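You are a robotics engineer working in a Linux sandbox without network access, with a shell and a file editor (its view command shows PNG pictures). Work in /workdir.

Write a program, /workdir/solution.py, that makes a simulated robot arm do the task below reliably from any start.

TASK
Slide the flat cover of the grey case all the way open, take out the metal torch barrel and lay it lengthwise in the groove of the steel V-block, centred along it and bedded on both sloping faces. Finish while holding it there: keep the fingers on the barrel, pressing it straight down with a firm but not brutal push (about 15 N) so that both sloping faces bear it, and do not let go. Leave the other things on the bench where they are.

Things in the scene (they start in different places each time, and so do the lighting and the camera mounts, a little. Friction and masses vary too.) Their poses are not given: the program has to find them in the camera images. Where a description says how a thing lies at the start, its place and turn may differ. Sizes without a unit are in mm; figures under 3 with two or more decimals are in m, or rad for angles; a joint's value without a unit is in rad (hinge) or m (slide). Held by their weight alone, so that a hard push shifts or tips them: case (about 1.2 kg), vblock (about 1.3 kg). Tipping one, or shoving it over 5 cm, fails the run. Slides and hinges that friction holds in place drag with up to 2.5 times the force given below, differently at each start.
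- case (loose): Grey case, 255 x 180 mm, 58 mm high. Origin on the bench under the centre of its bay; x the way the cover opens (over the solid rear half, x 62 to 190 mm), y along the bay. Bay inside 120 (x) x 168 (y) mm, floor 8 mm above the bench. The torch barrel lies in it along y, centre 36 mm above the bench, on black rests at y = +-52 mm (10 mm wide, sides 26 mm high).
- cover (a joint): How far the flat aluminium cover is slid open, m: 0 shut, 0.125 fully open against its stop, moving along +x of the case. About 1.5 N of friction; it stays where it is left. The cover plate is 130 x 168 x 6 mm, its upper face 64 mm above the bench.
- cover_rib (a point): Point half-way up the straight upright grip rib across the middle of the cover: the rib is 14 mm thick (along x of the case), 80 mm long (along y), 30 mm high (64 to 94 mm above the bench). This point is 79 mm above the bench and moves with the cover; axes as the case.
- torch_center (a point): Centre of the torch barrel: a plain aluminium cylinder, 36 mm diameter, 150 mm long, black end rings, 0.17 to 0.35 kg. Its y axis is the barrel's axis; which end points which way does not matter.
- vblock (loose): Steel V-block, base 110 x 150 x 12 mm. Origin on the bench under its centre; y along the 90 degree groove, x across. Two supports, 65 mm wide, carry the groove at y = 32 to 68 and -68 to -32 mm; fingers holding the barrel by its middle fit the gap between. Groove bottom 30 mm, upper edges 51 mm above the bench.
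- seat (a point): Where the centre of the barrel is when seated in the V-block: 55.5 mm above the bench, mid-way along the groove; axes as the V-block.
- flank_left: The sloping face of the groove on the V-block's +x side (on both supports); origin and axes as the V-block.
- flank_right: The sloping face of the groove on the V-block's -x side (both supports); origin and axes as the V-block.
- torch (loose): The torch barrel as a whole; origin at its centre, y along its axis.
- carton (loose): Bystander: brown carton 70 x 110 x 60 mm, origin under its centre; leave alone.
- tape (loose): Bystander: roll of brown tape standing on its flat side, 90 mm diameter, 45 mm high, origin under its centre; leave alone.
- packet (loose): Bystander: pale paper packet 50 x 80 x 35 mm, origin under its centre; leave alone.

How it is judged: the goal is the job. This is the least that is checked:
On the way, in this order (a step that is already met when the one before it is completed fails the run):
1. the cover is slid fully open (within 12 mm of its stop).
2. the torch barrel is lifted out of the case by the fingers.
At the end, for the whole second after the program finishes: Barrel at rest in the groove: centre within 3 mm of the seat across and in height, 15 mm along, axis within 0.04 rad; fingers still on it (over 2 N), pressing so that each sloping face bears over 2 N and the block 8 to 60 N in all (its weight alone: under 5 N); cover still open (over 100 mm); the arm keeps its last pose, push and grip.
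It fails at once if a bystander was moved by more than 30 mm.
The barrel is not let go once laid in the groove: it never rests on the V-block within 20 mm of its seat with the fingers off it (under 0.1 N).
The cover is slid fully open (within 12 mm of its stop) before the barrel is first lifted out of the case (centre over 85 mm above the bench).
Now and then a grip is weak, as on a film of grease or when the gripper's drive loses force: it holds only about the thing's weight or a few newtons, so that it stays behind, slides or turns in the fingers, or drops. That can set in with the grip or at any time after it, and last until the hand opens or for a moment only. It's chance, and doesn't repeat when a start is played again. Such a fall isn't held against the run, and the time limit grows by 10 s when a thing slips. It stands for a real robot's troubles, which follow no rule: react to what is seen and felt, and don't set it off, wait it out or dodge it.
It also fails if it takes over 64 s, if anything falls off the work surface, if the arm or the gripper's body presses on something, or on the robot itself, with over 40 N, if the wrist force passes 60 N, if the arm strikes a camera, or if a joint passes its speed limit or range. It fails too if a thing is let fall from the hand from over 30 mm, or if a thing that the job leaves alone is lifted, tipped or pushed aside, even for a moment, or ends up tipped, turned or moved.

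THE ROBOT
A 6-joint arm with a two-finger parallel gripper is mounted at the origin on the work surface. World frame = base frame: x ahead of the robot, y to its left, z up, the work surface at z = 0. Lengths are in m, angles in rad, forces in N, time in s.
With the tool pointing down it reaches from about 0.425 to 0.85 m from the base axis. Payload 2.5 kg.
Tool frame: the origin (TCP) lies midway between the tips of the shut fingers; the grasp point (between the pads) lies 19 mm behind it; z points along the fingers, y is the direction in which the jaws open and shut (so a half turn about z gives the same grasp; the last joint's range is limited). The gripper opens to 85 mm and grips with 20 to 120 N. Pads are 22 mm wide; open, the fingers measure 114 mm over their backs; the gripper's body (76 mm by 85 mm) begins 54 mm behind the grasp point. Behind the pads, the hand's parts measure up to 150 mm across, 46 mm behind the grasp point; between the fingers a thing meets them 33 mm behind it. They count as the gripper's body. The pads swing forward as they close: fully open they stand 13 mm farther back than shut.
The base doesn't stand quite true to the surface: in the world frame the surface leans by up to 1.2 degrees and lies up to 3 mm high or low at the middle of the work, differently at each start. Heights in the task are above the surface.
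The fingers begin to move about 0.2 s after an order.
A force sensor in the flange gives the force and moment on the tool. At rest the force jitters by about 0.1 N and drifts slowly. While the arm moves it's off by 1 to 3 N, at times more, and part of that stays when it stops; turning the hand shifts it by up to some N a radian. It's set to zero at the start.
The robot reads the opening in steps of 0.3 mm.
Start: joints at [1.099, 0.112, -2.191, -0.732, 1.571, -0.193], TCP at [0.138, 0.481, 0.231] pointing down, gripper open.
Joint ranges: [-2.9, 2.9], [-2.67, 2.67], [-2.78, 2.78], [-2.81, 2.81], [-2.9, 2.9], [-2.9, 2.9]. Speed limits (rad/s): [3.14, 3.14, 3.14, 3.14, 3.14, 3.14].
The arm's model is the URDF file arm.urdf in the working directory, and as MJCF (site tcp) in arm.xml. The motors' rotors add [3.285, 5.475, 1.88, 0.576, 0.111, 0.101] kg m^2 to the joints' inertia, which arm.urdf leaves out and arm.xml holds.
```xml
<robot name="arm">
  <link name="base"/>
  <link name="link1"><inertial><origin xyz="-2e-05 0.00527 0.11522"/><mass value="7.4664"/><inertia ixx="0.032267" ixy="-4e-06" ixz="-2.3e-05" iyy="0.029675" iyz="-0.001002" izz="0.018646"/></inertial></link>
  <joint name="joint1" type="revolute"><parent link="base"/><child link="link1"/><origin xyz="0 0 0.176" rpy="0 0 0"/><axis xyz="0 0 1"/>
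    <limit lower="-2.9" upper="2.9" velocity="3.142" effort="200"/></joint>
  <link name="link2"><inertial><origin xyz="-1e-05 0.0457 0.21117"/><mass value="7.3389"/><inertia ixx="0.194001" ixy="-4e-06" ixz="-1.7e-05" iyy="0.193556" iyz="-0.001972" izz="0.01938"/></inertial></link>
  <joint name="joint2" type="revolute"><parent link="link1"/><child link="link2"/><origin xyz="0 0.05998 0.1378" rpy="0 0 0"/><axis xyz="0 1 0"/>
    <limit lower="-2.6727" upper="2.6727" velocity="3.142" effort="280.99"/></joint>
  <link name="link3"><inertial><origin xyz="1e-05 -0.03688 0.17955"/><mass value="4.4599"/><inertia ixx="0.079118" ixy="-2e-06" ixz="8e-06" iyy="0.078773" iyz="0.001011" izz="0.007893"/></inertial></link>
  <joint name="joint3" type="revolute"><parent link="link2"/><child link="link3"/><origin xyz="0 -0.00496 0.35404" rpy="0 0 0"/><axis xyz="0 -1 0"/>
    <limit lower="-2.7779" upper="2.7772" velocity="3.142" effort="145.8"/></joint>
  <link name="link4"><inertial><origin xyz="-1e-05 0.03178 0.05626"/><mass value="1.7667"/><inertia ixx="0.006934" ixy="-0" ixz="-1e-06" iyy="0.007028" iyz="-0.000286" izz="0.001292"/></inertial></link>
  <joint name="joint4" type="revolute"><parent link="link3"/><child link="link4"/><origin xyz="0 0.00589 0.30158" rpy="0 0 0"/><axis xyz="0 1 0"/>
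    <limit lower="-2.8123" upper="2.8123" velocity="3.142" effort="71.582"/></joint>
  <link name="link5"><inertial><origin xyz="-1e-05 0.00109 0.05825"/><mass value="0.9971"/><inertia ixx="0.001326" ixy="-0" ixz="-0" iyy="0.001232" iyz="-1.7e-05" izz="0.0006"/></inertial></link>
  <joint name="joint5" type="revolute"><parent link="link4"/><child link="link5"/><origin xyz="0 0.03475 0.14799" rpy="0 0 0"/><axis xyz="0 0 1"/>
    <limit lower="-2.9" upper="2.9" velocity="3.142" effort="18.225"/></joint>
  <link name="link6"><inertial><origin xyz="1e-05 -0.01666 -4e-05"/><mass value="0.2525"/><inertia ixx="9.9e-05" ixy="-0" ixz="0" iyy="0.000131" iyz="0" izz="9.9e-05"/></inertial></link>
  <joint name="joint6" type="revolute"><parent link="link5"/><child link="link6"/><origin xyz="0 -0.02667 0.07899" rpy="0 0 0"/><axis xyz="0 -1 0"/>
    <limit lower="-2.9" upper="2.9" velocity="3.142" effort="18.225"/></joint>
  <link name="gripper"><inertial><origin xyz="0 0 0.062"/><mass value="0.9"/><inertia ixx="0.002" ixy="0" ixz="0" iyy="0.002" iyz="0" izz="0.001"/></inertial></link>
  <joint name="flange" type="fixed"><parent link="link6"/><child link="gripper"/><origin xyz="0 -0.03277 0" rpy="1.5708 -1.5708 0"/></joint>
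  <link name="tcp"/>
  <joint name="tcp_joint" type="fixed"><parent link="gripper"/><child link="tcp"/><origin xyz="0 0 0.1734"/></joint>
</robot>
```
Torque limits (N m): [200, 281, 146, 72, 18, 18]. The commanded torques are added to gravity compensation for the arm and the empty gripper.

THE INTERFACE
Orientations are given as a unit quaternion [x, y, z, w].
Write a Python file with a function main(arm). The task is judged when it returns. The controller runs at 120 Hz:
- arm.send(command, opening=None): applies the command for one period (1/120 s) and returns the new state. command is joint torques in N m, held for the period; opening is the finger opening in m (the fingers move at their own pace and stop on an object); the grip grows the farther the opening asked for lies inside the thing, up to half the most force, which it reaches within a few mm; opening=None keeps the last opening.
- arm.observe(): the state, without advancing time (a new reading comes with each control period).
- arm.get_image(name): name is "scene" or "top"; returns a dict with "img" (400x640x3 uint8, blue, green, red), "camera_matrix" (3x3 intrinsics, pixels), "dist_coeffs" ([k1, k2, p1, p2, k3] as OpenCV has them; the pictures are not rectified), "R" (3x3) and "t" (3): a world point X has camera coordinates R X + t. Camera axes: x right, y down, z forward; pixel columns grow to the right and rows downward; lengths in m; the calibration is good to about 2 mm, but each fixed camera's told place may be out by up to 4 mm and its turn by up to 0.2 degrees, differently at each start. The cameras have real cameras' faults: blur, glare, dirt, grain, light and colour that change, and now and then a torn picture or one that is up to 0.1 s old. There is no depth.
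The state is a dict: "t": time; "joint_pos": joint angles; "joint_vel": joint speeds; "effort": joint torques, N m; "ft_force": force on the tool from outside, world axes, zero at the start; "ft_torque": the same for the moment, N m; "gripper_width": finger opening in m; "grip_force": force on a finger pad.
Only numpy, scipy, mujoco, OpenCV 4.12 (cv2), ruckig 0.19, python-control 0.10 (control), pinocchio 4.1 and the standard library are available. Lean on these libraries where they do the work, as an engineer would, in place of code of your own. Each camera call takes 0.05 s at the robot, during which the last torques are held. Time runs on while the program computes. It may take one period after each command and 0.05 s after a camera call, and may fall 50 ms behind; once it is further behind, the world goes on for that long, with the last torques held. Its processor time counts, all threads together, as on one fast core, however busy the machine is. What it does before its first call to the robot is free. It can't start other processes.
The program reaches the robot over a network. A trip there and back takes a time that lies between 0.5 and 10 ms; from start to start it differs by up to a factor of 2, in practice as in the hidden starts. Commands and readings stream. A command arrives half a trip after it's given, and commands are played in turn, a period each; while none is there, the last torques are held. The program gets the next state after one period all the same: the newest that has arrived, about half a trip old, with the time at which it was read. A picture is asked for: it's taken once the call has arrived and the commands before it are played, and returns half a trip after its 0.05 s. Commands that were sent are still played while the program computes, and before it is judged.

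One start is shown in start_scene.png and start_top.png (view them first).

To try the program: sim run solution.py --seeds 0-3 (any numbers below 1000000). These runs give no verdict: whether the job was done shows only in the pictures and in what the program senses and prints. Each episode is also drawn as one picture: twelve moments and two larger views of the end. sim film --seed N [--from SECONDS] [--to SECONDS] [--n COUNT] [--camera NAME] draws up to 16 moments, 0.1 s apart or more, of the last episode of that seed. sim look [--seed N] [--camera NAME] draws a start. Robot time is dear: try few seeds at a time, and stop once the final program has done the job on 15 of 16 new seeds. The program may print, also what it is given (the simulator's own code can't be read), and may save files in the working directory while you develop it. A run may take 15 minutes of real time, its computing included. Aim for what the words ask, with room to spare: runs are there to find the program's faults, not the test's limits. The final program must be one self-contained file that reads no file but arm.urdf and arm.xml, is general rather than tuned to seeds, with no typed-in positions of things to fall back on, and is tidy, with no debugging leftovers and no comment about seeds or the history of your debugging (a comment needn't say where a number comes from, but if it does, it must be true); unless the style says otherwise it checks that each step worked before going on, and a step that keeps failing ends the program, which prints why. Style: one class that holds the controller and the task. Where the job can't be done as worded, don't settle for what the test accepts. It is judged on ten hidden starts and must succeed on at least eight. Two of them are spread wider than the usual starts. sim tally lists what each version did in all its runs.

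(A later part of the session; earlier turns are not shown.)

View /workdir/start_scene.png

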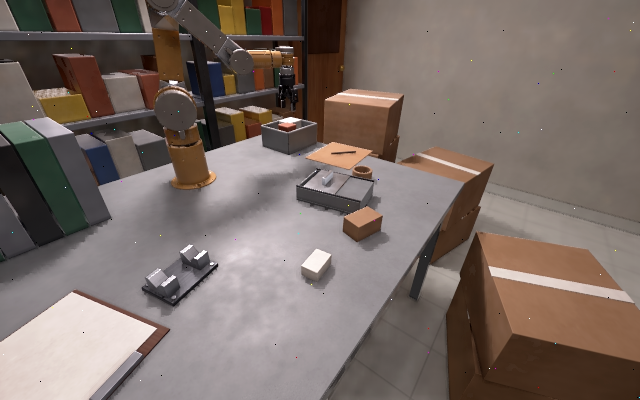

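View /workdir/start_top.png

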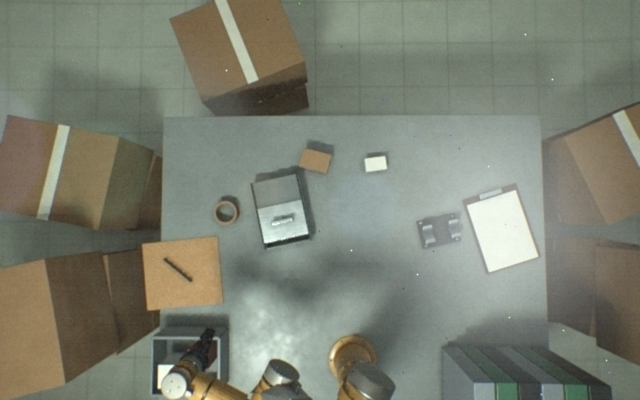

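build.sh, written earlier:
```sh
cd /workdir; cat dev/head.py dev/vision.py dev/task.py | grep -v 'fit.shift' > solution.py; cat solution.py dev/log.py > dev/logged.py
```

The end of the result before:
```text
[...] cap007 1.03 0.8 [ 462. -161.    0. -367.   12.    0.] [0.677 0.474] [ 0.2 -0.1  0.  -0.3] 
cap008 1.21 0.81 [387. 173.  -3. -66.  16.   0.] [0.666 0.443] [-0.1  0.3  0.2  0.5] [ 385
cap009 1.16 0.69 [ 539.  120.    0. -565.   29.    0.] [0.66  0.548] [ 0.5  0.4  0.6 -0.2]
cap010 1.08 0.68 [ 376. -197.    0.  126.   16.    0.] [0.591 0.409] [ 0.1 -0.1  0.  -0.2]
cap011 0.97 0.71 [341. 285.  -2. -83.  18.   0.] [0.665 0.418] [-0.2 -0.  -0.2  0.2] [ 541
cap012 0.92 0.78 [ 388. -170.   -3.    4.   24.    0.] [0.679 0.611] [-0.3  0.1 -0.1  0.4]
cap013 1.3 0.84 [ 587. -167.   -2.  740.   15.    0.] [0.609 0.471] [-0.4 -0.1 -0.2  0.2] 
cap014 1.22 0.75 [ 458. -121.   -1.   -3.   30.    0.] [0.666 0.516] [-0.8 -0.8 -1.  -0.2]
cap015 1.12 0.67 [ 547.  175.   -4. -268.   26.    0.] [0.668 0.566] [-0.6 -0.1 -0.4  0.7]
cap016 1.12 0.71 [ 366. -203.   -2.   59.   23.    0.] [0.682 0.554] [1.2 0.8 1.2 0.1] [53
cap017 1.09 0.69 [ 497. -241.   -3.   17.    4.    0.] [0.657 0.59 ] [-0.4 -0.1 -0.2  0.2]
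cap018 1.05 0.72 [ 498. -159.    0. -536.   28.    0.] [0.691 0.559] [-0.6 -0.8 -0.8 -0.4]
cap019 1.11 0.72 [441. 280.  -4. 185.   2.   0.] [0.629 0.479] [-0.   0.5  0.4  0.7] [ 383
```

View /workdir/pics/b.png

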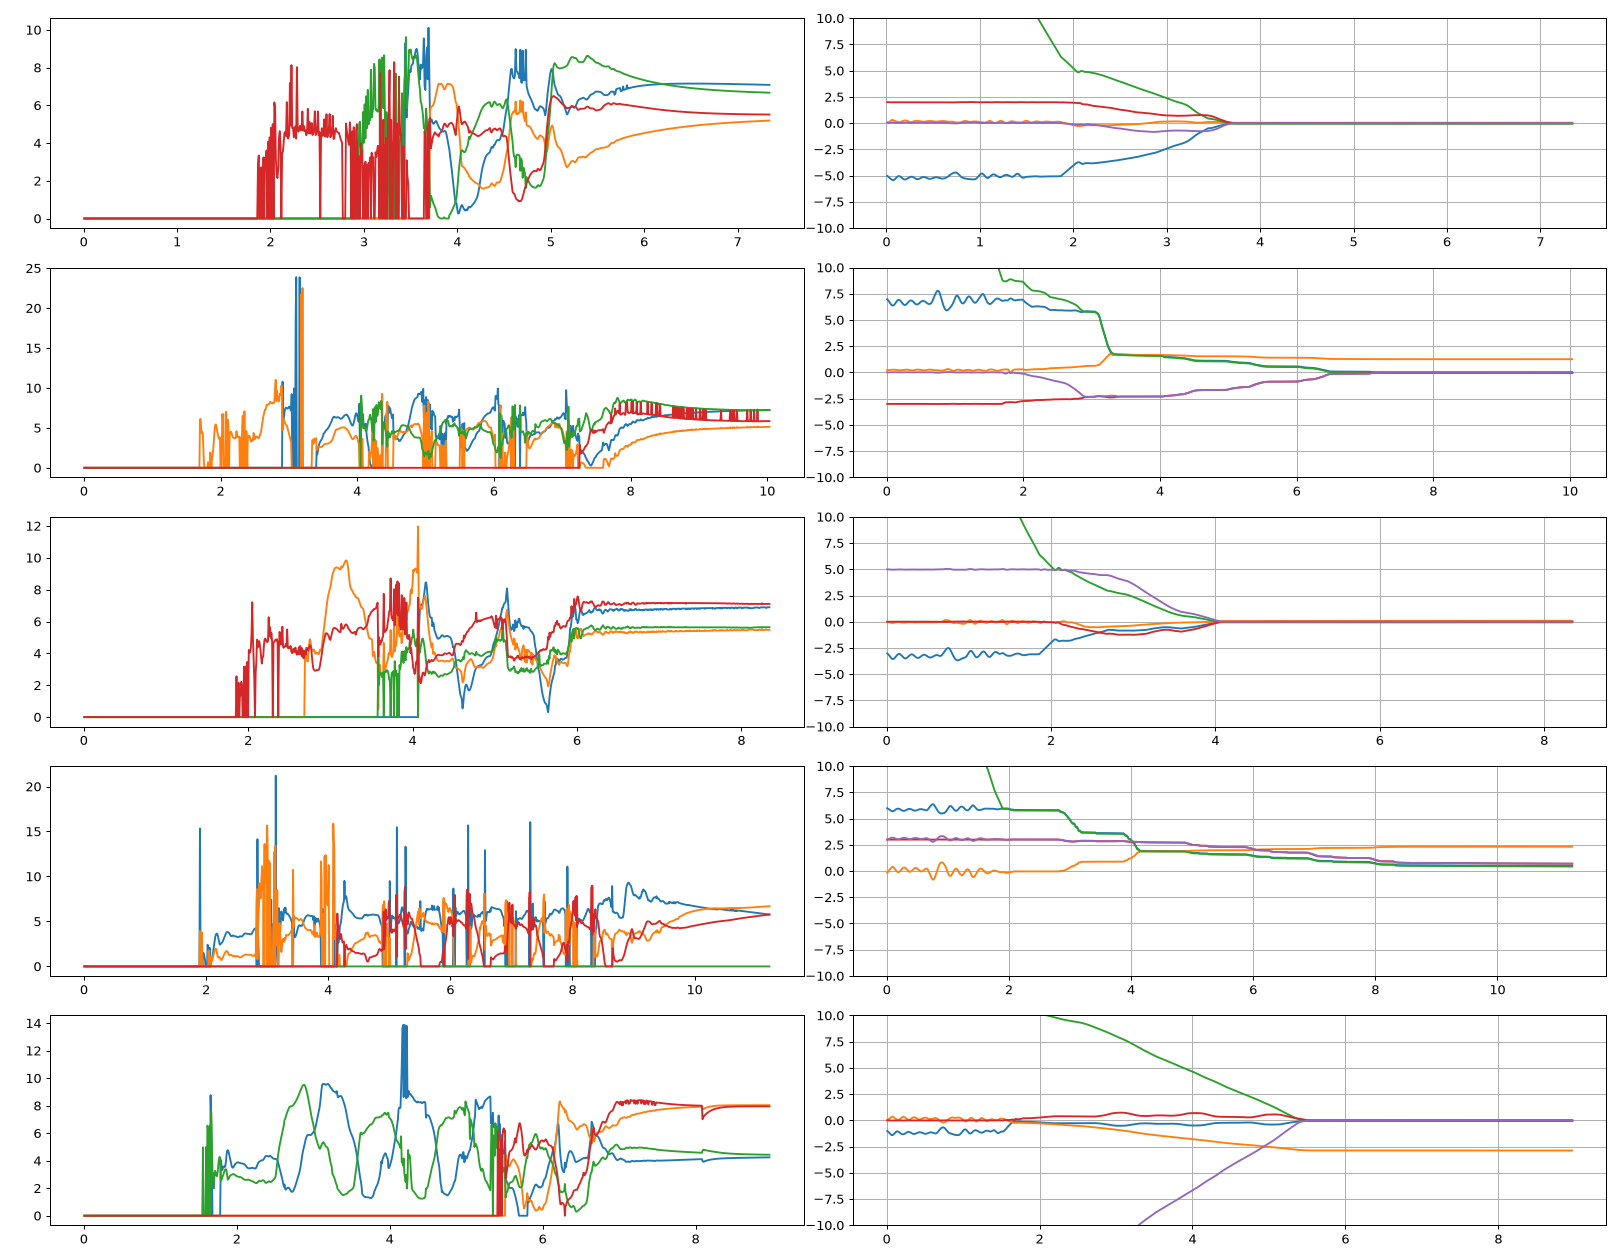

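```bash
cd /workdir; sim run dev/logged.py --seeds 5; python dev/plot.py 2
```

View /workdir/pics/a.png

```text
seed 5: ran (37.38 s, 3.01 s of it while the program computed)
  peaks (forces smoothed over 0.04 s; joint_speed as a share of its limit): {'wrist_N': 35.7, 'joint_speed': 0.36}
  printed:
      0.3 s  case [ 0.4909 -0.3276 -0.0042 -0.2664  0.0301  0.    ] [0.69 0.48] vblock [ 0.4639  0.1603 -0.0019 -0.461 ] [0.67 0.5 ]
      7.3 s  floor -0.0028
      9.1 s  rib 0.0008 0.013107
     12.2 s  drag 4.1 felt True at 0.0005 origin [ 0.49256384 -0.32780785]
     16.7 s  case [ 0.4939 -0.3282 -0.0032 -0.2652  0.1215 -0.0019] [0.65 0.52]
     24.3 s  grasp [ 1.35908214e-04 -5.04273688e-05 -7.39763385e-04] 0.034438 59.3615859746933
     25.1 s  proof -0.00017472495880996308
     35.5 s  seat [ 0.00073452 -0.00020483  0.05339278] 0.054330650471693304 (np.float64(0.0017231866349309843), np.float64(-0.0002670538201039463)) (array([ 0.3386106 , -0.08334923, 17.81355563]), array([-0.02795935, -0.08934115,  0.0176898 ]))
     36.0 s  seat (array([ 0.38981599, -0.05626017, 17.70421115]), array([-0.03424092, -0.07768076,  0.0170455 ]))
    data/run002_1170664.pkl
seed 5 drawn, picture: /workdir/pics/film_25_5.png
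1 run
```

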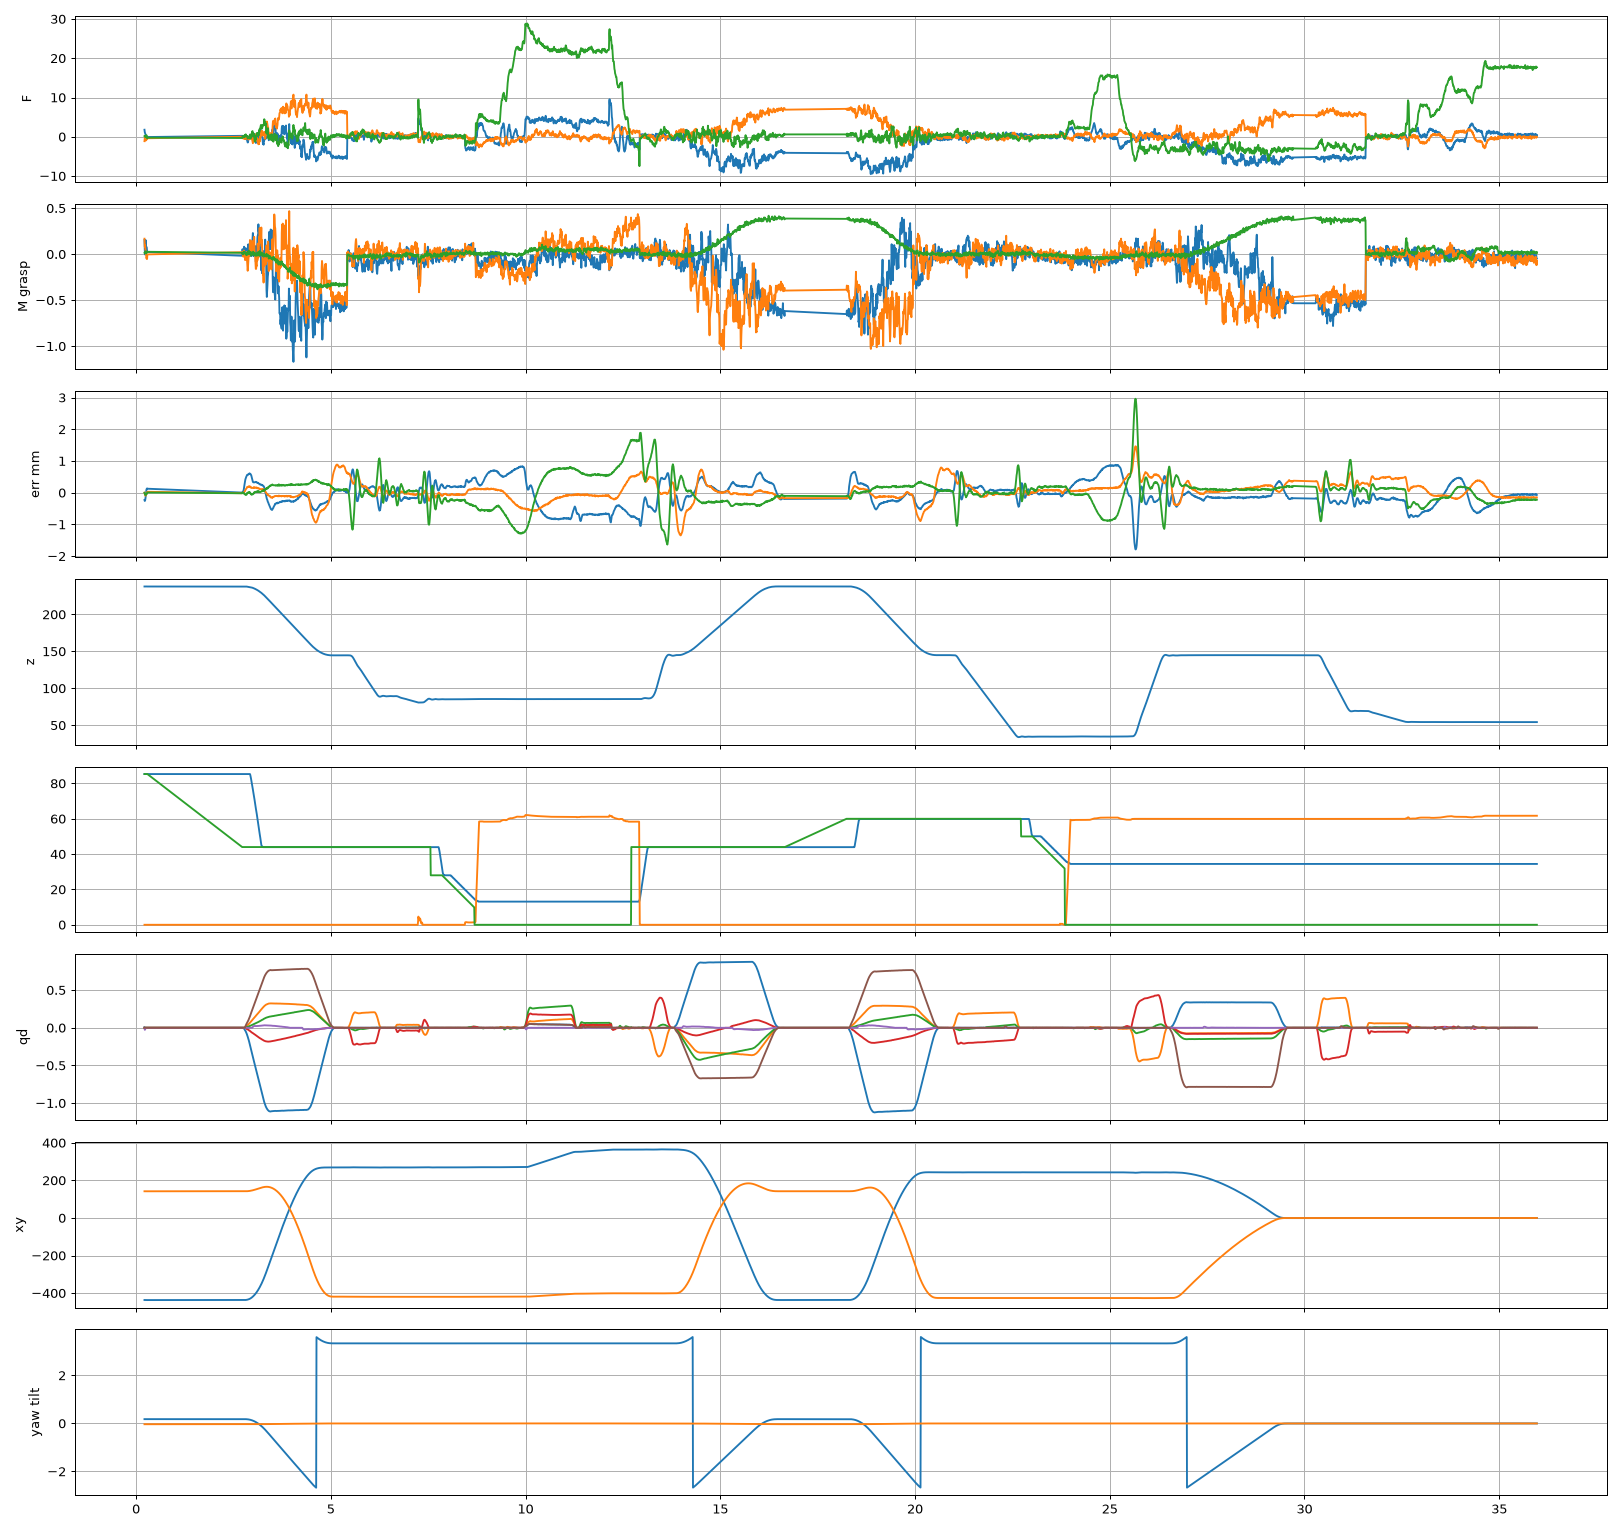

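```bash
cd /workdir; cat > dev/t5.py <<'E'
exec(open('dev/t4.py').read().split("if __name__=='__main__':\n    D,VV")[0])
D,VV=looks(int(sys.argv[1])); c=D['case']
c,sh=fit(VV[1],case_shape,c,[.02,.02,.001,.1,.02,.005]); s=fit.shift; print(c,sh,s)
g=[l[3] for l in D['L']][D['I'][-1][0]]
r1=np.hstack([overlay(VV[1][0],case_shape(c),s[:2],600,50),overlay(VV[1][0],[(BARREL,c[:3]+[1,0,0],np.eye(3)),(BARREL,c[:3]-[1,0,0],np.eye(3))],s[:2],600,30),overlay(VV[1][1],case_shape(c),s[2:],600,75)])
r2=np.hstack([overlay(VV[2][i],barrel_shape(g),s[2*i:2*i+2],600,50) for i in (0,1)]+[overlay(VV[2][1],barrel_shape(g),s[2:],600,30)])
cv2.imwrite('pics/a.png',np.vstack([r1,r2]))
E
python dev/t5.py 2
```

View /workdir/pics/a.png

View /workdir/pics/film_25_5.png

```text
[ 0.494 -0.328 -0.003 -0.265  0.122 -0.002] [0.652 0.521] [-0.589  0.288 -0.097  0.543]
```

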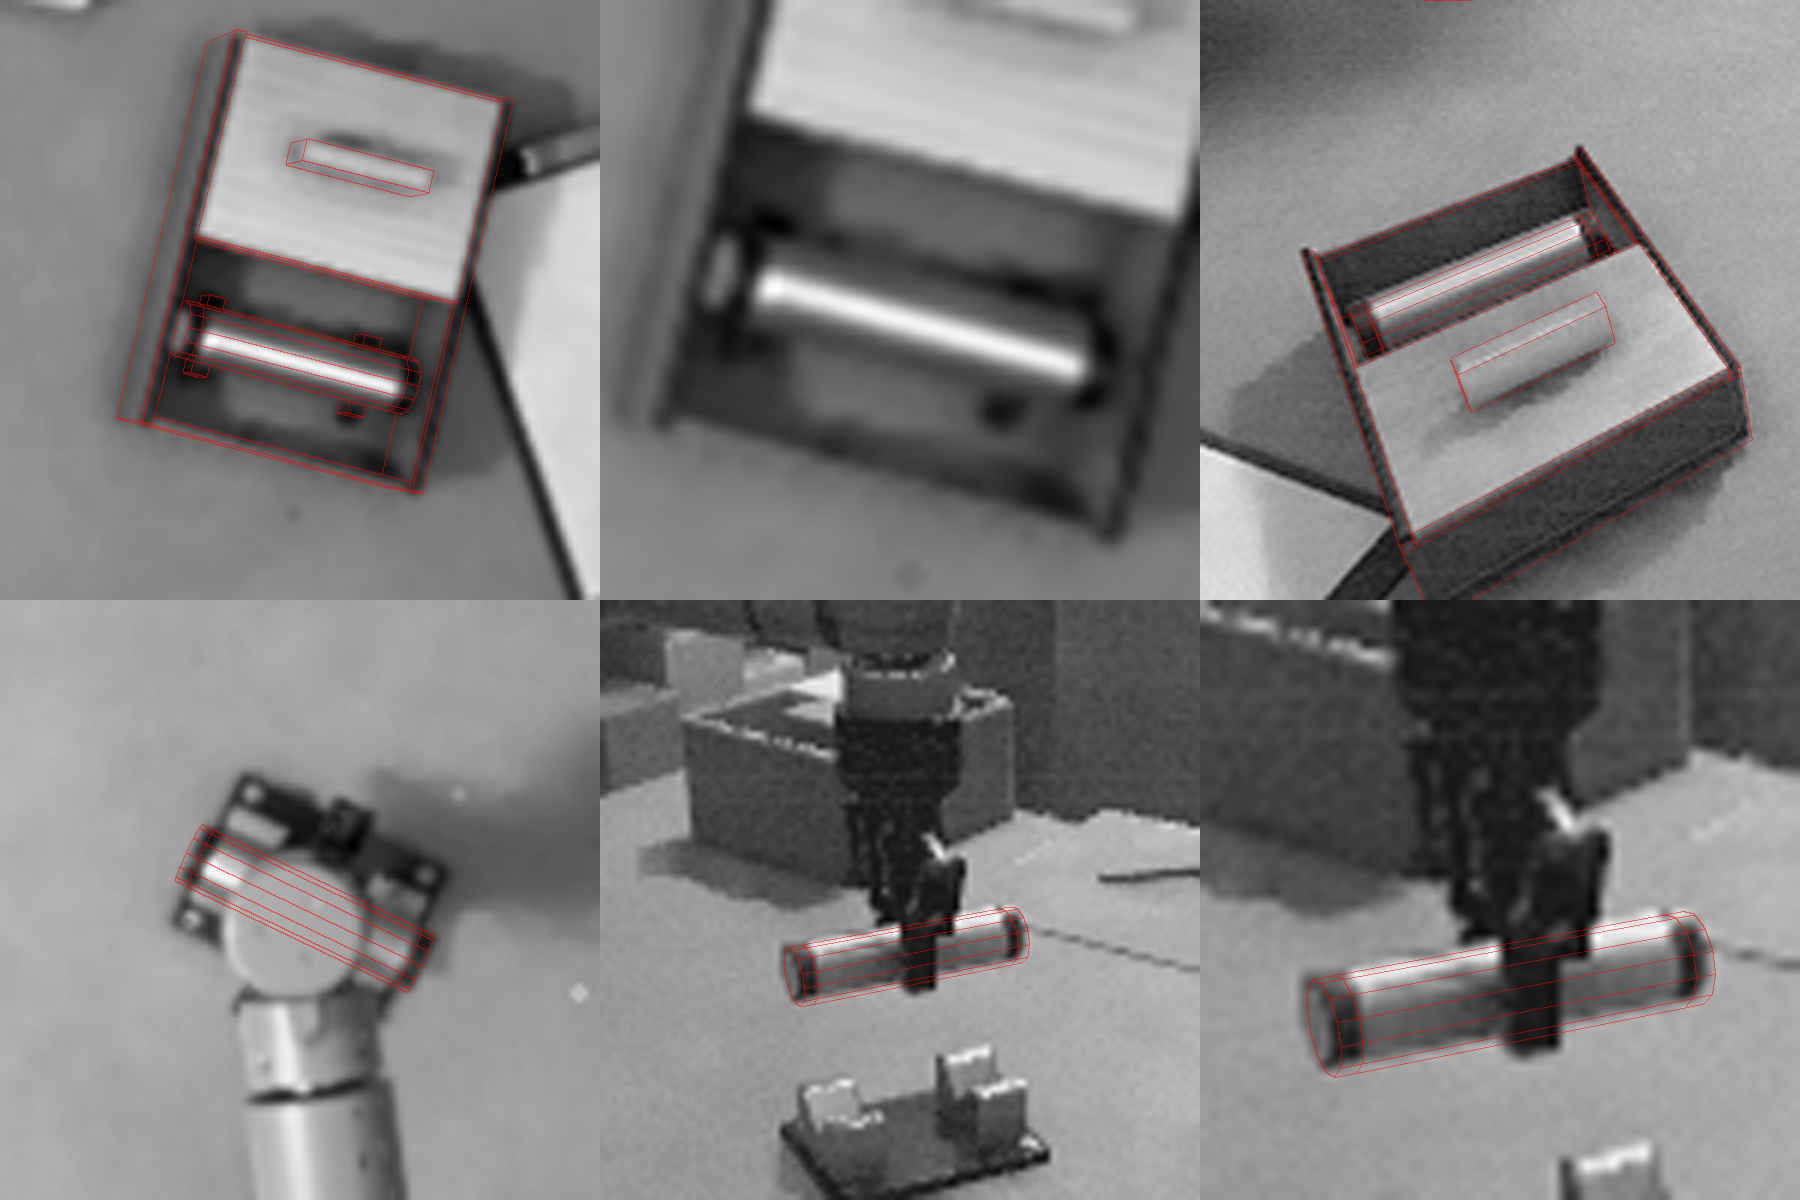

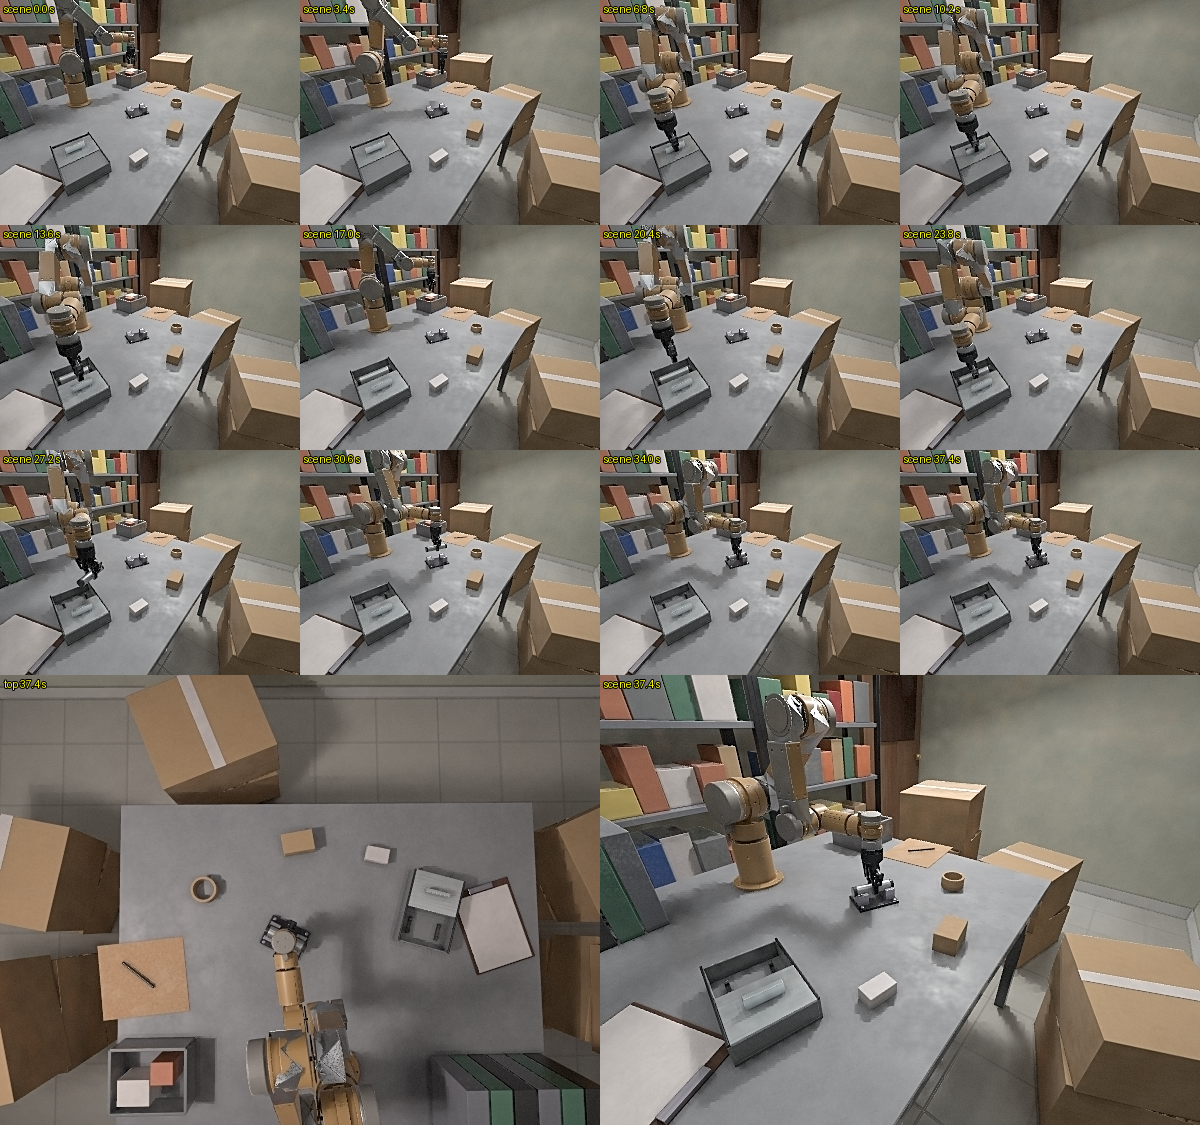

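```bash
cd /workdir; python - <<'E'
import sys; sys.path.insert(0,'dev'); from ed import Ed
e=Ed('dev/task.py')
e.between("    def above(","    def feels",'''    def above(self, place, yaw):
        """Travel pose over a place, with the half turn of the hand that needs least wrist motion."""
        swing = np.arctan2(place[1], place[0]) - np.arctan2(self.goal[1], self.goal[0])
        options = yaw + np.pi * np.arange(-3, 4)
        turns = (options - self.goal[3] - swing) * np.sign(self.jacobian(self.q_ref)[5, 5])
        cost = np.where(abs(self.q_ref[5] + turns) < 2.7, abs(turns), np.inf)
        return np.r_[place[:2], self.floor + self.TRAVEL_HEIGHT, options[cost.argmin()], 0.0]

''')
e.between("    def close_on","    def tip_reach",'''    def set_opening(self, opening):
        self.opening = opening
        for _ in range(round(1.2 / DT)):
            if abs(self.state["gripper_width"] - opening) < 1.5 * MM:
                return
            self.step()

    def close_on(self, width):
        """Close slowly, letting the thing centre the hand, then grip fully. True if it is there."""
        self.opening = width + 14 * MM
        self.tare()
        while self.opening > width - 4 * MM:
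            self.opening -= 22 * MM * DT
            self.give_way(0, self.SIDEWAYS)
        self.opening = 0.0
        self.bear_down(0, 0.3, self.SIDEWAYS)
        return self.holds(width)

    def holds(self, width=2 * BARREL_RADIUS):
        return abs(self.state["gripper_width"] - width) < 3.5 * MM

    def grip_failing(self):
        return not self.holds() or self.state["grip_force"] < 30

''')
e.rep("    PUSH = 15.0\n    BARREL_WEIGHT = 2.5\n",'''    PUSH = 15.0
    BARREL_WEIGHT = 2.5
    PIN_LOAD = 22.0         # on the cover, or the case would slide over the bench with it
    # Which of a pose's coordinates yield, in the hand's level axes.
    FREE, LEVEL = (1, 1, 1, 1, 1), (1, 1, 1, 0, 0)
    SIDEWAYS, GUIDED = (1, 0, 0, 1, 0), (0, 1, 1, 0, 0)
''')
e.rep("axes=(0, 1, 1, 0, 0))","self.GUIDED)")
e.rep("def give_way(self, load, axes=(1, 1, 1, 1, 1),","def give_way(self, load, axes=FREE,")
e.rep("def bear_down(self, load, seconds, axes=(1, 1, 1, 1, 1))","def bear_down(self, load, seconds, axes=FREE)")
e.rep("        self.case = self.vblock = None\n","        self.case = self.vblock = self.backdrop = None\n")
e.between("    # ------------------------------------------------------------ looking",None,'''    def height(self):
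        return self.pose()[2] - self.floor

    # ------------------------------------------------------------ looking

    def look(self, cameras=("top", "scene"), count=5):
        """Views from the cameras. The joints' friction holds the arm meanwhile."""
        self.wait(0.1)
        for _ in range(3):
            self.send(np.zeros(6))
        shots = [[self.arm.get_image(name) for name in cameras] for _ in range(count)]
        return [make_view(series, self.bench) for series in zip(*shots)]

    def resume(self):
        """Catch up with the arm after time spent looking and computing."""
        for _ in range(8):
            self.send(np.zeros(6))
        self.motor_angles = self.state["joint_pos"].copy()

    def withdraw(self):
        """Straight up, then out of the cameras' way."""
        self.move_to_height(self.TRAVEL_HEIGHT, 0.25)
        self.move(self.home, 1.0, arc=True)

    def survey(self):
        for _ in range(3):
            views = self.look()
            self.case, case_share = find_case(views)
            self.vblock, vblock_share = find_vblock(views)
            self.resume()
            self.report(f"case {self.case.round(4)} {case_share.round(2)} vblock {self.vblock.round(4)} {vblock_share.round(2)}")
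            if min(case_share.mean(), vblock_share.mean()) > 0.3:
                self.floor = (self.case[2] + self.vblock[2]) / 2
                return
        raise RuntimeError("the case or the V-block cannot be made out in the pictures")

    def review_case(self):
        for _ in range(3):
            self.backdrop = self.look()
            case, share = find_case(self.backdrop, self.floor, self.case)
            self.resume()
            self.report(f"case {case.round(4)} {share.round(2)}")
            if share.mean() > 0.3:
                self.case = case
                return
        raise RuntimeError("the case cannot be made out any more")

    # ------------------------------------------------------------ the cover

    def grip_rib(self):
        """Straddle the rib, learn the bench's height by touching the cover, and grip."""
        self.opening = 44 * MM
        self.move(self.above(self.case[:3] + turn(self.case[3])[:, 0] * self.case[4], self.case[3]),
                  1.0, arc=True)
        self.set_opening(self.opening)
        self.tare()
        touching = COVER_TOP + self.tip_reach()
        if not self.move_to_height(touching + 9 * MM, 0.07, self.feels(8)):
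            return False
        self.tare()
        if self.move_to_height(touching - 12 * MM, 0.015, self.feels(4)):
            return False
        self.floor = self.pose()[2] - touching
        self.report(f"floor {self.floor:.4f}")
        self.move_to_height(COVER_TOP + self.TIP + 2 * MM, 0.05)
        return self.close_on(RIB_THICKNESS)

    def slide_cover(self):
        """Slide the gripped cover open, bearing down on it. True if its stop was felt."""
        along = np.r_[turn(self.case[3])[:, 0], 0, 0]
        travel = COVER_TRAVEL - self.case[4]
        drags = [0.0]

        def drag():
            drags.append(-(turn(self.goal[3]) @ self.wrench()[0]) @ along[:3])
            return drags[-1]

        self.bear_down(self.PIN_LOAD, 0.8, self.LEVEL)
        p0 = self.pose()
        felt = not self.move(self.goal + along * max(travel - 10 * MM, 0), 0.07,
                             lambda: drag() > 10, load=self.PIN_LOAD)
        if not felt:
            limit = np.median(drags) + 2.5 if travel > 20 * MM else 6.5
            felt = not self.move(self.goal + along * 17 * MM, 0.015,
                                 lambda: drag() > limit, load=self.PIN_LOAD)
        self.report(f"drag {np.median(drags):.1f} felt {felt} at {(self.pose() - p0) @ along - travel:.4f} origin {self.pose()[:2]-along[:2]*COVER_TRAVEL}")
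        self.bear_down(0, 0.5, self.LEVEL)
        return felt

    def open_cover(self):
        for _ in range(3):
            felt = self.grip_rib() and self.slide_cover()
            self.set_opening(44 * MM)
            self.withdraw()
            self.review_case()
            if self.case[4] > COVER_TRAVEL - (8 if felt else 5) * MM:
                self.report("the cover is open")
                return
            self.report("the cover is not yet fully open")
        raise RuntimeError("the cover does not open fully")

    # ------------------------------------------------------------ the barrel

    def reach_for(self, barrel):
        """Bring the open fingers down on either side of the barrel. False if they meet something."""
        self.opening = 60 * MM
        pose = self.above(barrel, barrel[3])
        pose[4] = np.clip(barrel[4], -0.3, 0.3) * np.cos(pose[3] - barrel[3])
        self.move(pose, 1.0, arc=True)
        self.set_opening(self.opening)
        self.tare()
        return self.move_to_height(max(barrel[2] - self.floor - MM, self.TIP + 2 * MM), 0.07, self.feels(8))

    def grip_barrel(self):
        """Grip, and prove the grip by pressing with it as it will have to in the groove."""
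        pose = self.goal.copy()
        for _ in range(3):
            if not self.close_on(2 * BARREL_RADIUS):
                return False
            self.report(f"grasp {(self.pose() - pose)[:3] @ turn(pose[3])} {self.state['gripper_width']} {self.state['grip_force']}")
            start = self.height()
            for _ in range(round(0.7 / DT)):
                self.give_way(self.PUSH, self.LEVEL)
                if self.height() < start - 1.2 * MM:
                    break
            firm = self.height() >= start - 1.2 * MM and not self.grip_failing()
            self.bear_down(0, 0.35, self.LEVEL)
            if firm:
                return True
            self.report("the grip is weak: gripping anew")
            self.set_opening(54 * MM)
            self.move(pose, 0.05)
        return False

    def carry(self):
        """Lift the barrel and bring it over the V-block. False once the grip is felt or seen to fail."""
        self.payload = self.BARREL_WEIGHT
        if not (self.move_to_height(self.TRAVEL_HEIGHT, 0.15, self.grip_failing)
                and self.move(self.above(self.vblock, self.vblock[3]), 0.45, self.grip_failing, arc=True)):
            return False
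        views = self.look(("scene",), 3)
        self.resume()
        return not self.grip_failing()

    def put_back(self, source):
        """Return a badly held barrel to where it was picked up. True if it lies there as before."""
        def lost():
            return not self.holds()

        if np.linalg.norm(self.goal[:2] - source[:2]) > 5 * MM:
            self.move(np.r_[source[:2], self.goal[2], source[3:]], 0.4, lost, arc=True)
        if lost():
            return False
        self.tare()
        self.move(source, 0.07, lambda: lost() or self.feels(7)())
        for _ in range(round(2 / DT)):
            if lost() or self.pose()[2] < source[2] + MM:
                break
            self.give_way(8, self.LEVEL)
        down = not lost() and self.pose()[2] < source[2] + 2 * MM
        self.bear_down(0, 0.2, self.LEVEL)
        return down

    def fetch_barrel(self):
        """Ends with the barrel firmly held over the V-block."""
        rot = turn(self.case[3])
        barrel = np.r_[self.case[:2], self.floor, self.case[3], 0.0]
        barrel[:3] += rot @ [0, self.case[5], REST_HEIGHT]
        astride = False
        for _ in range(5):
            if (astride or self.reach_for(barrel)) and self.grip_barrel():
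                source = self.goal.copy()
                if self.carry():
                    return
                self.report("the barrel is slipping")
                astride = self.put_back(source)
            else:
                astride = False
            self.payload = 0.0
            self.set_opening(54 * MM)
            if astride:
                self.move(source, 0.05)
            else:
                self.report("looking for the barrel")
                self.withdraw()
                barrel = self.locate_barrel()
        raise RuntimeError("the barrel cannot be picked up and held")

    def seat(self):
        self.tare()
        self.move_to_height(SEAT_HEIGHT + 14 * MM, 0.08, self.feels(6))
        self.tare()
        self.move_to_height(SEAT_HEIGHT - 3 * MM, 0.018, self.feels(3))
        self.bear_down(6, 0.8)
        for _ in range(6):
            height = self.pose()[2]
            for phase in np.linspace(0, 2 * np.pi, round(1.0 / DT)):
                self.give_way(12, side=4 * np.sin(phase), twist=0.2 * np.sin(2 * phase))
            if height - self.pose()[2] < 0.25 * MM:
                break
        self.bear_down(17.5, 1.0)
        self.report(f"seat {(self.pose()[:3] - self.vblock[:3]) @ turn(self.vblock[3])} {self.pose()[2]-self.floor} {self.pose()[3]-self.vblock[3], self.pose()[4]} {self.wrench()}")
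        for _ in range(60):
            self.send(np.zeros(6))
        self.report(f"seat {self.wrench()} {self.state['grip_force']}")

    def run(self):
        self.survey()
        self.open_cover()
        self.fetch_barrel()
        self.seat()


def main(arm):
    try:
        TorchJob(arm).run()
    except RuntimeError as reason:
        print(f"stopped: {reason}")
''')
E
cat > dev/lay.py <<'E'

def _run(self):
    self.survey(); self.open_cover()
    rng=np.random.default_rng(int(abs(self.case[0])*1e6))
    self.fetch_barrel()
    d=self.vblock[:2]-self.case[:2]; 
    spot=self.vblock[:2]+[0.0,np.sign(d[1])*-0.17] if np.linalg.norm(d)>.42 else self.vblock[:2]+[0.17,0]
    yaw=rng.uniform(-.8,.8) if np.linalg.norm(d)<=.42 else rng.uniform(1.1,2.0)
    self.move(self.above(spot,yaw),.4,arc=True); self.tare()
    self.move_to_height(.03,.08,self.feels(6)); self.move_to_height(.0185,.02,self.feels(4)); self.payload=0
    self.report(f"laid {self.pose().round(4)}")
    for w in np.linspace(.034,.045,60): self.opening=w; self.step()
    self.set_opening(.06); self.withdraw(); self.look(); self.resume(); self.wait(.5); self.look()
TorchJob.run=_run
TorchJob.locate_barrel=lambda s:(s.look(),s.resume(),(_ for _ in ()).throw(RuntimeError('lost')))
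E
sh dev/build.sh; cat solution.py dev/lay.py dev/log.py > dev/laying.py; sim run dev/laying.py --seeds 0-2
```

```text
seed 0: ran (35.14 s, 2.5 s of it while the program computed)
  peaks (forces smoothed over 0.04 s; joint_speed as a share of its limit): {'wrist_N': 28.09, 'joint_speed': 0.5}
  printed:
      2.6 s  case [ 0.4442  0.0964  0.0028 -0.2642  0.0289  0.    ] [0.63 0.49] vblock [ 0.4856 -0.2118  0.0028  0.2282] [0.69 0.48]
      6.4 s  floor 0.0014
     11.2 s  drag 3.3 felt True at 0.0006 origin [0.4451091  0.09617739]
     15.7 s  case [ 0.4512  0.0937  0.002  -0.2675  0.1176 -0.0022] [0.61 0.61]
     15.7 s  the cover is open
     20.6 s  grasp [-2.19862008e-03 -7.76739153e-05  4.57203480e-05] 0.034438 59.54813361167908
     28.1 s  laid [ 6.554e-01 -2.121e-01  1.980e-02 -5.740e-01 -2.000e-04]
    data/run004_1095075.pkl
seed 1: ran (38.33 s, 2.78 s of it while the program computed)
  peaks (forces smoothed over 0.04 s; joint_speed as a share of its limit): {'wrist_N': 27.68, 'joint_speed': 0.47}
  printed:
      2.5 s  case [ 0.5611 -0.1903 -0.0047  0.0259  0.0013  0.    ] [0.71 0.53] vblock [ 0.4891  0.3163 -0.003  -0.0893] [0.55 0.56]
      6.6 s  floor -0.0006
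     11.8 s  drag 3.9 felt True at 0.0016 origin [ 0.56434791 -0.1897389 ]
     17.5 s  case [ 0.562  -0.1921 -0.0014  0.0278  0.1228  0.0011] [0.67 0.62]
     17.5 s  the cover is open
     23.0 s  grasp [-0.00052473 -0.00040573  0.00035182] 0.034438 59.2325359582901
     31.8 s  laid [ 4.8890e-01  1.4650e-01  1.7800e-02 -1.1628e+00 -3.0000e-04]
    data/run005_1291929.pkl
seed 2: ran (34.87 s, 2.51 s of it while the program computed)
  peaks (forces smoothed over 0.04 s; joint_speed as a share of its limit): {'wrist_N': 28.52, 'joint_speed': 0.56}
  printed:
      2.4 s  case [ 0.494   0.2559 -0.0015 -0.0279  0.0227  0.    ] [0.63 0.45] vblock [ 4.496e-01 -1.798e-01 -3.000e-04 -4.478e-01] [0.69 0.55]
      6.0 s  floor -0.0020
     11.0 s  drag 4.0 felt True at 0.0017 origin [0.49463228 0.25643204]
     15.6 s  case [ 0.4916  0.2565 -0.002  -0.0232  0.1306 -0.0013] [0.58 0.59]
     15.6 s  the cover is open
     20.4 s  grasp [ 0.00116461 -0.00012656  0.00077746] 0.034438 58.996649980545044
     28.2 s  laid [ 0.4494 -0.0102  0.0163 -1.2217 -0.0013]
    data/run003_969899.pkl
seed 0 drawn, picture: /workdir/pics/film_28_0.png
seed 1 drawn, picture: /workdir/pics/film_28_1.png
seed 2 drawn, picture: /workdir/pics/film_28_2.png
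3 run
```

```bash
cd /workdir; cat > dev/t5.py <<'E'
exec(open('dev/t4.py').read().split("if __name__=='__main__':\n    D,VV")[0])
rows=[]
for k in (3,4,5):
    D,VV=looks0(k) if 0 else (None,None)
    D=pickle.load(open(glob.glob('data/run%03d*'%k)[0],'rb')); B=pin.SE3(D['bench']); G={}
    for i,n,r in D['I']: G.setdefault(i,{}).setdefault(n,[]).append(r)
    VV=[[make_view(g[n],B) for n in g] for g in G.values()]
    c=D['case']
    for i in range(4):
        c,sh=fit(VV[1],case_shape,c,[.02,.02,.001,.1,.02,.005]); s=fit.shift; print(c,sh,s)
    rows.append(np.hstack([overlay(VV[1][0],case_shape(c),s[:2],500,50),overlay(VV[1][1],case_shape(c),s[2:],500,50)]+[cv2.cvtColor(cv2.resize(VV[3][i]['grey'][a:a+250,b:b+250].clip(0,255).astype(np.uint8),None,fx=2,fy=2),8) for i,a,b in ((0,90,220),(1,120,150))]))
cv2.imwrite('pics/a.png',np.vstack(rows))
E
python dev/t5.py
```

View /workdir/pics/a.png

```text
[ 0.492  0.257 -0.002 -0.023  0.13  -0.001] [0.578 0.59 ] [-0.069  0.001 -0.04   0.127]
[ 0.492  0.257 -0.002 -0.023  0.13  -0.001] [0.578 0.588] [-0.063 -0.004 -0.04   0.11 ]
[ 0.492  0.257 -0.002 -0.024  0.13  -0.001] [0.578 0.588] [-0.064 -0.005 -0.042  0.11 ]
[ 0.492  0.257 -0.002 -0.024  0.13  -0.001] [0.579 0.589] [-0.066 -0.011 -0.049  0.105]
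[ 0.451  0.094  0.002 -0.267  0.118 -0.002] [0.607 0.605] [-0.126 -1.163 -1.012 -1.341]
[ 0.451  0.094  0.003 -0.268  0.118 -0.002] [0.608 0.606] [-0.152 -1.142 -1.011 -1.279]
[ 0.451  0.093  0.003 -0.267  0.118 -0.002] [0.606 0.606] [-0.173 -1.121 -1.007 -1.222]
[ 0.451  0.093  0.003 -0.267  0.118 -0.002] [0.606 0.606] [-0.193 -1.104 -1.005 -1.172]
[ 0.562 -0.192 -0.002  0.028  0.123  0.001] [0.673 0.622] [-1.122  0.472 -0.234  1.218]
[ 0.562 -0.192 -0.002  0.028  0.123  0.001] [0.671 0.62 ] [-1.069  0.429 -0.236  1.141]
[ 0.562 -0.192 -0.003  0.028  0.123  0.001] [0.672 0.619] [-1.043  0.385 -0.249  1.085]
[ 0.562 -0.192 -0.003  0.028  0.123  0.001] [0.671 0.624] [-1.018  0.335 -0.267  1.022]
```

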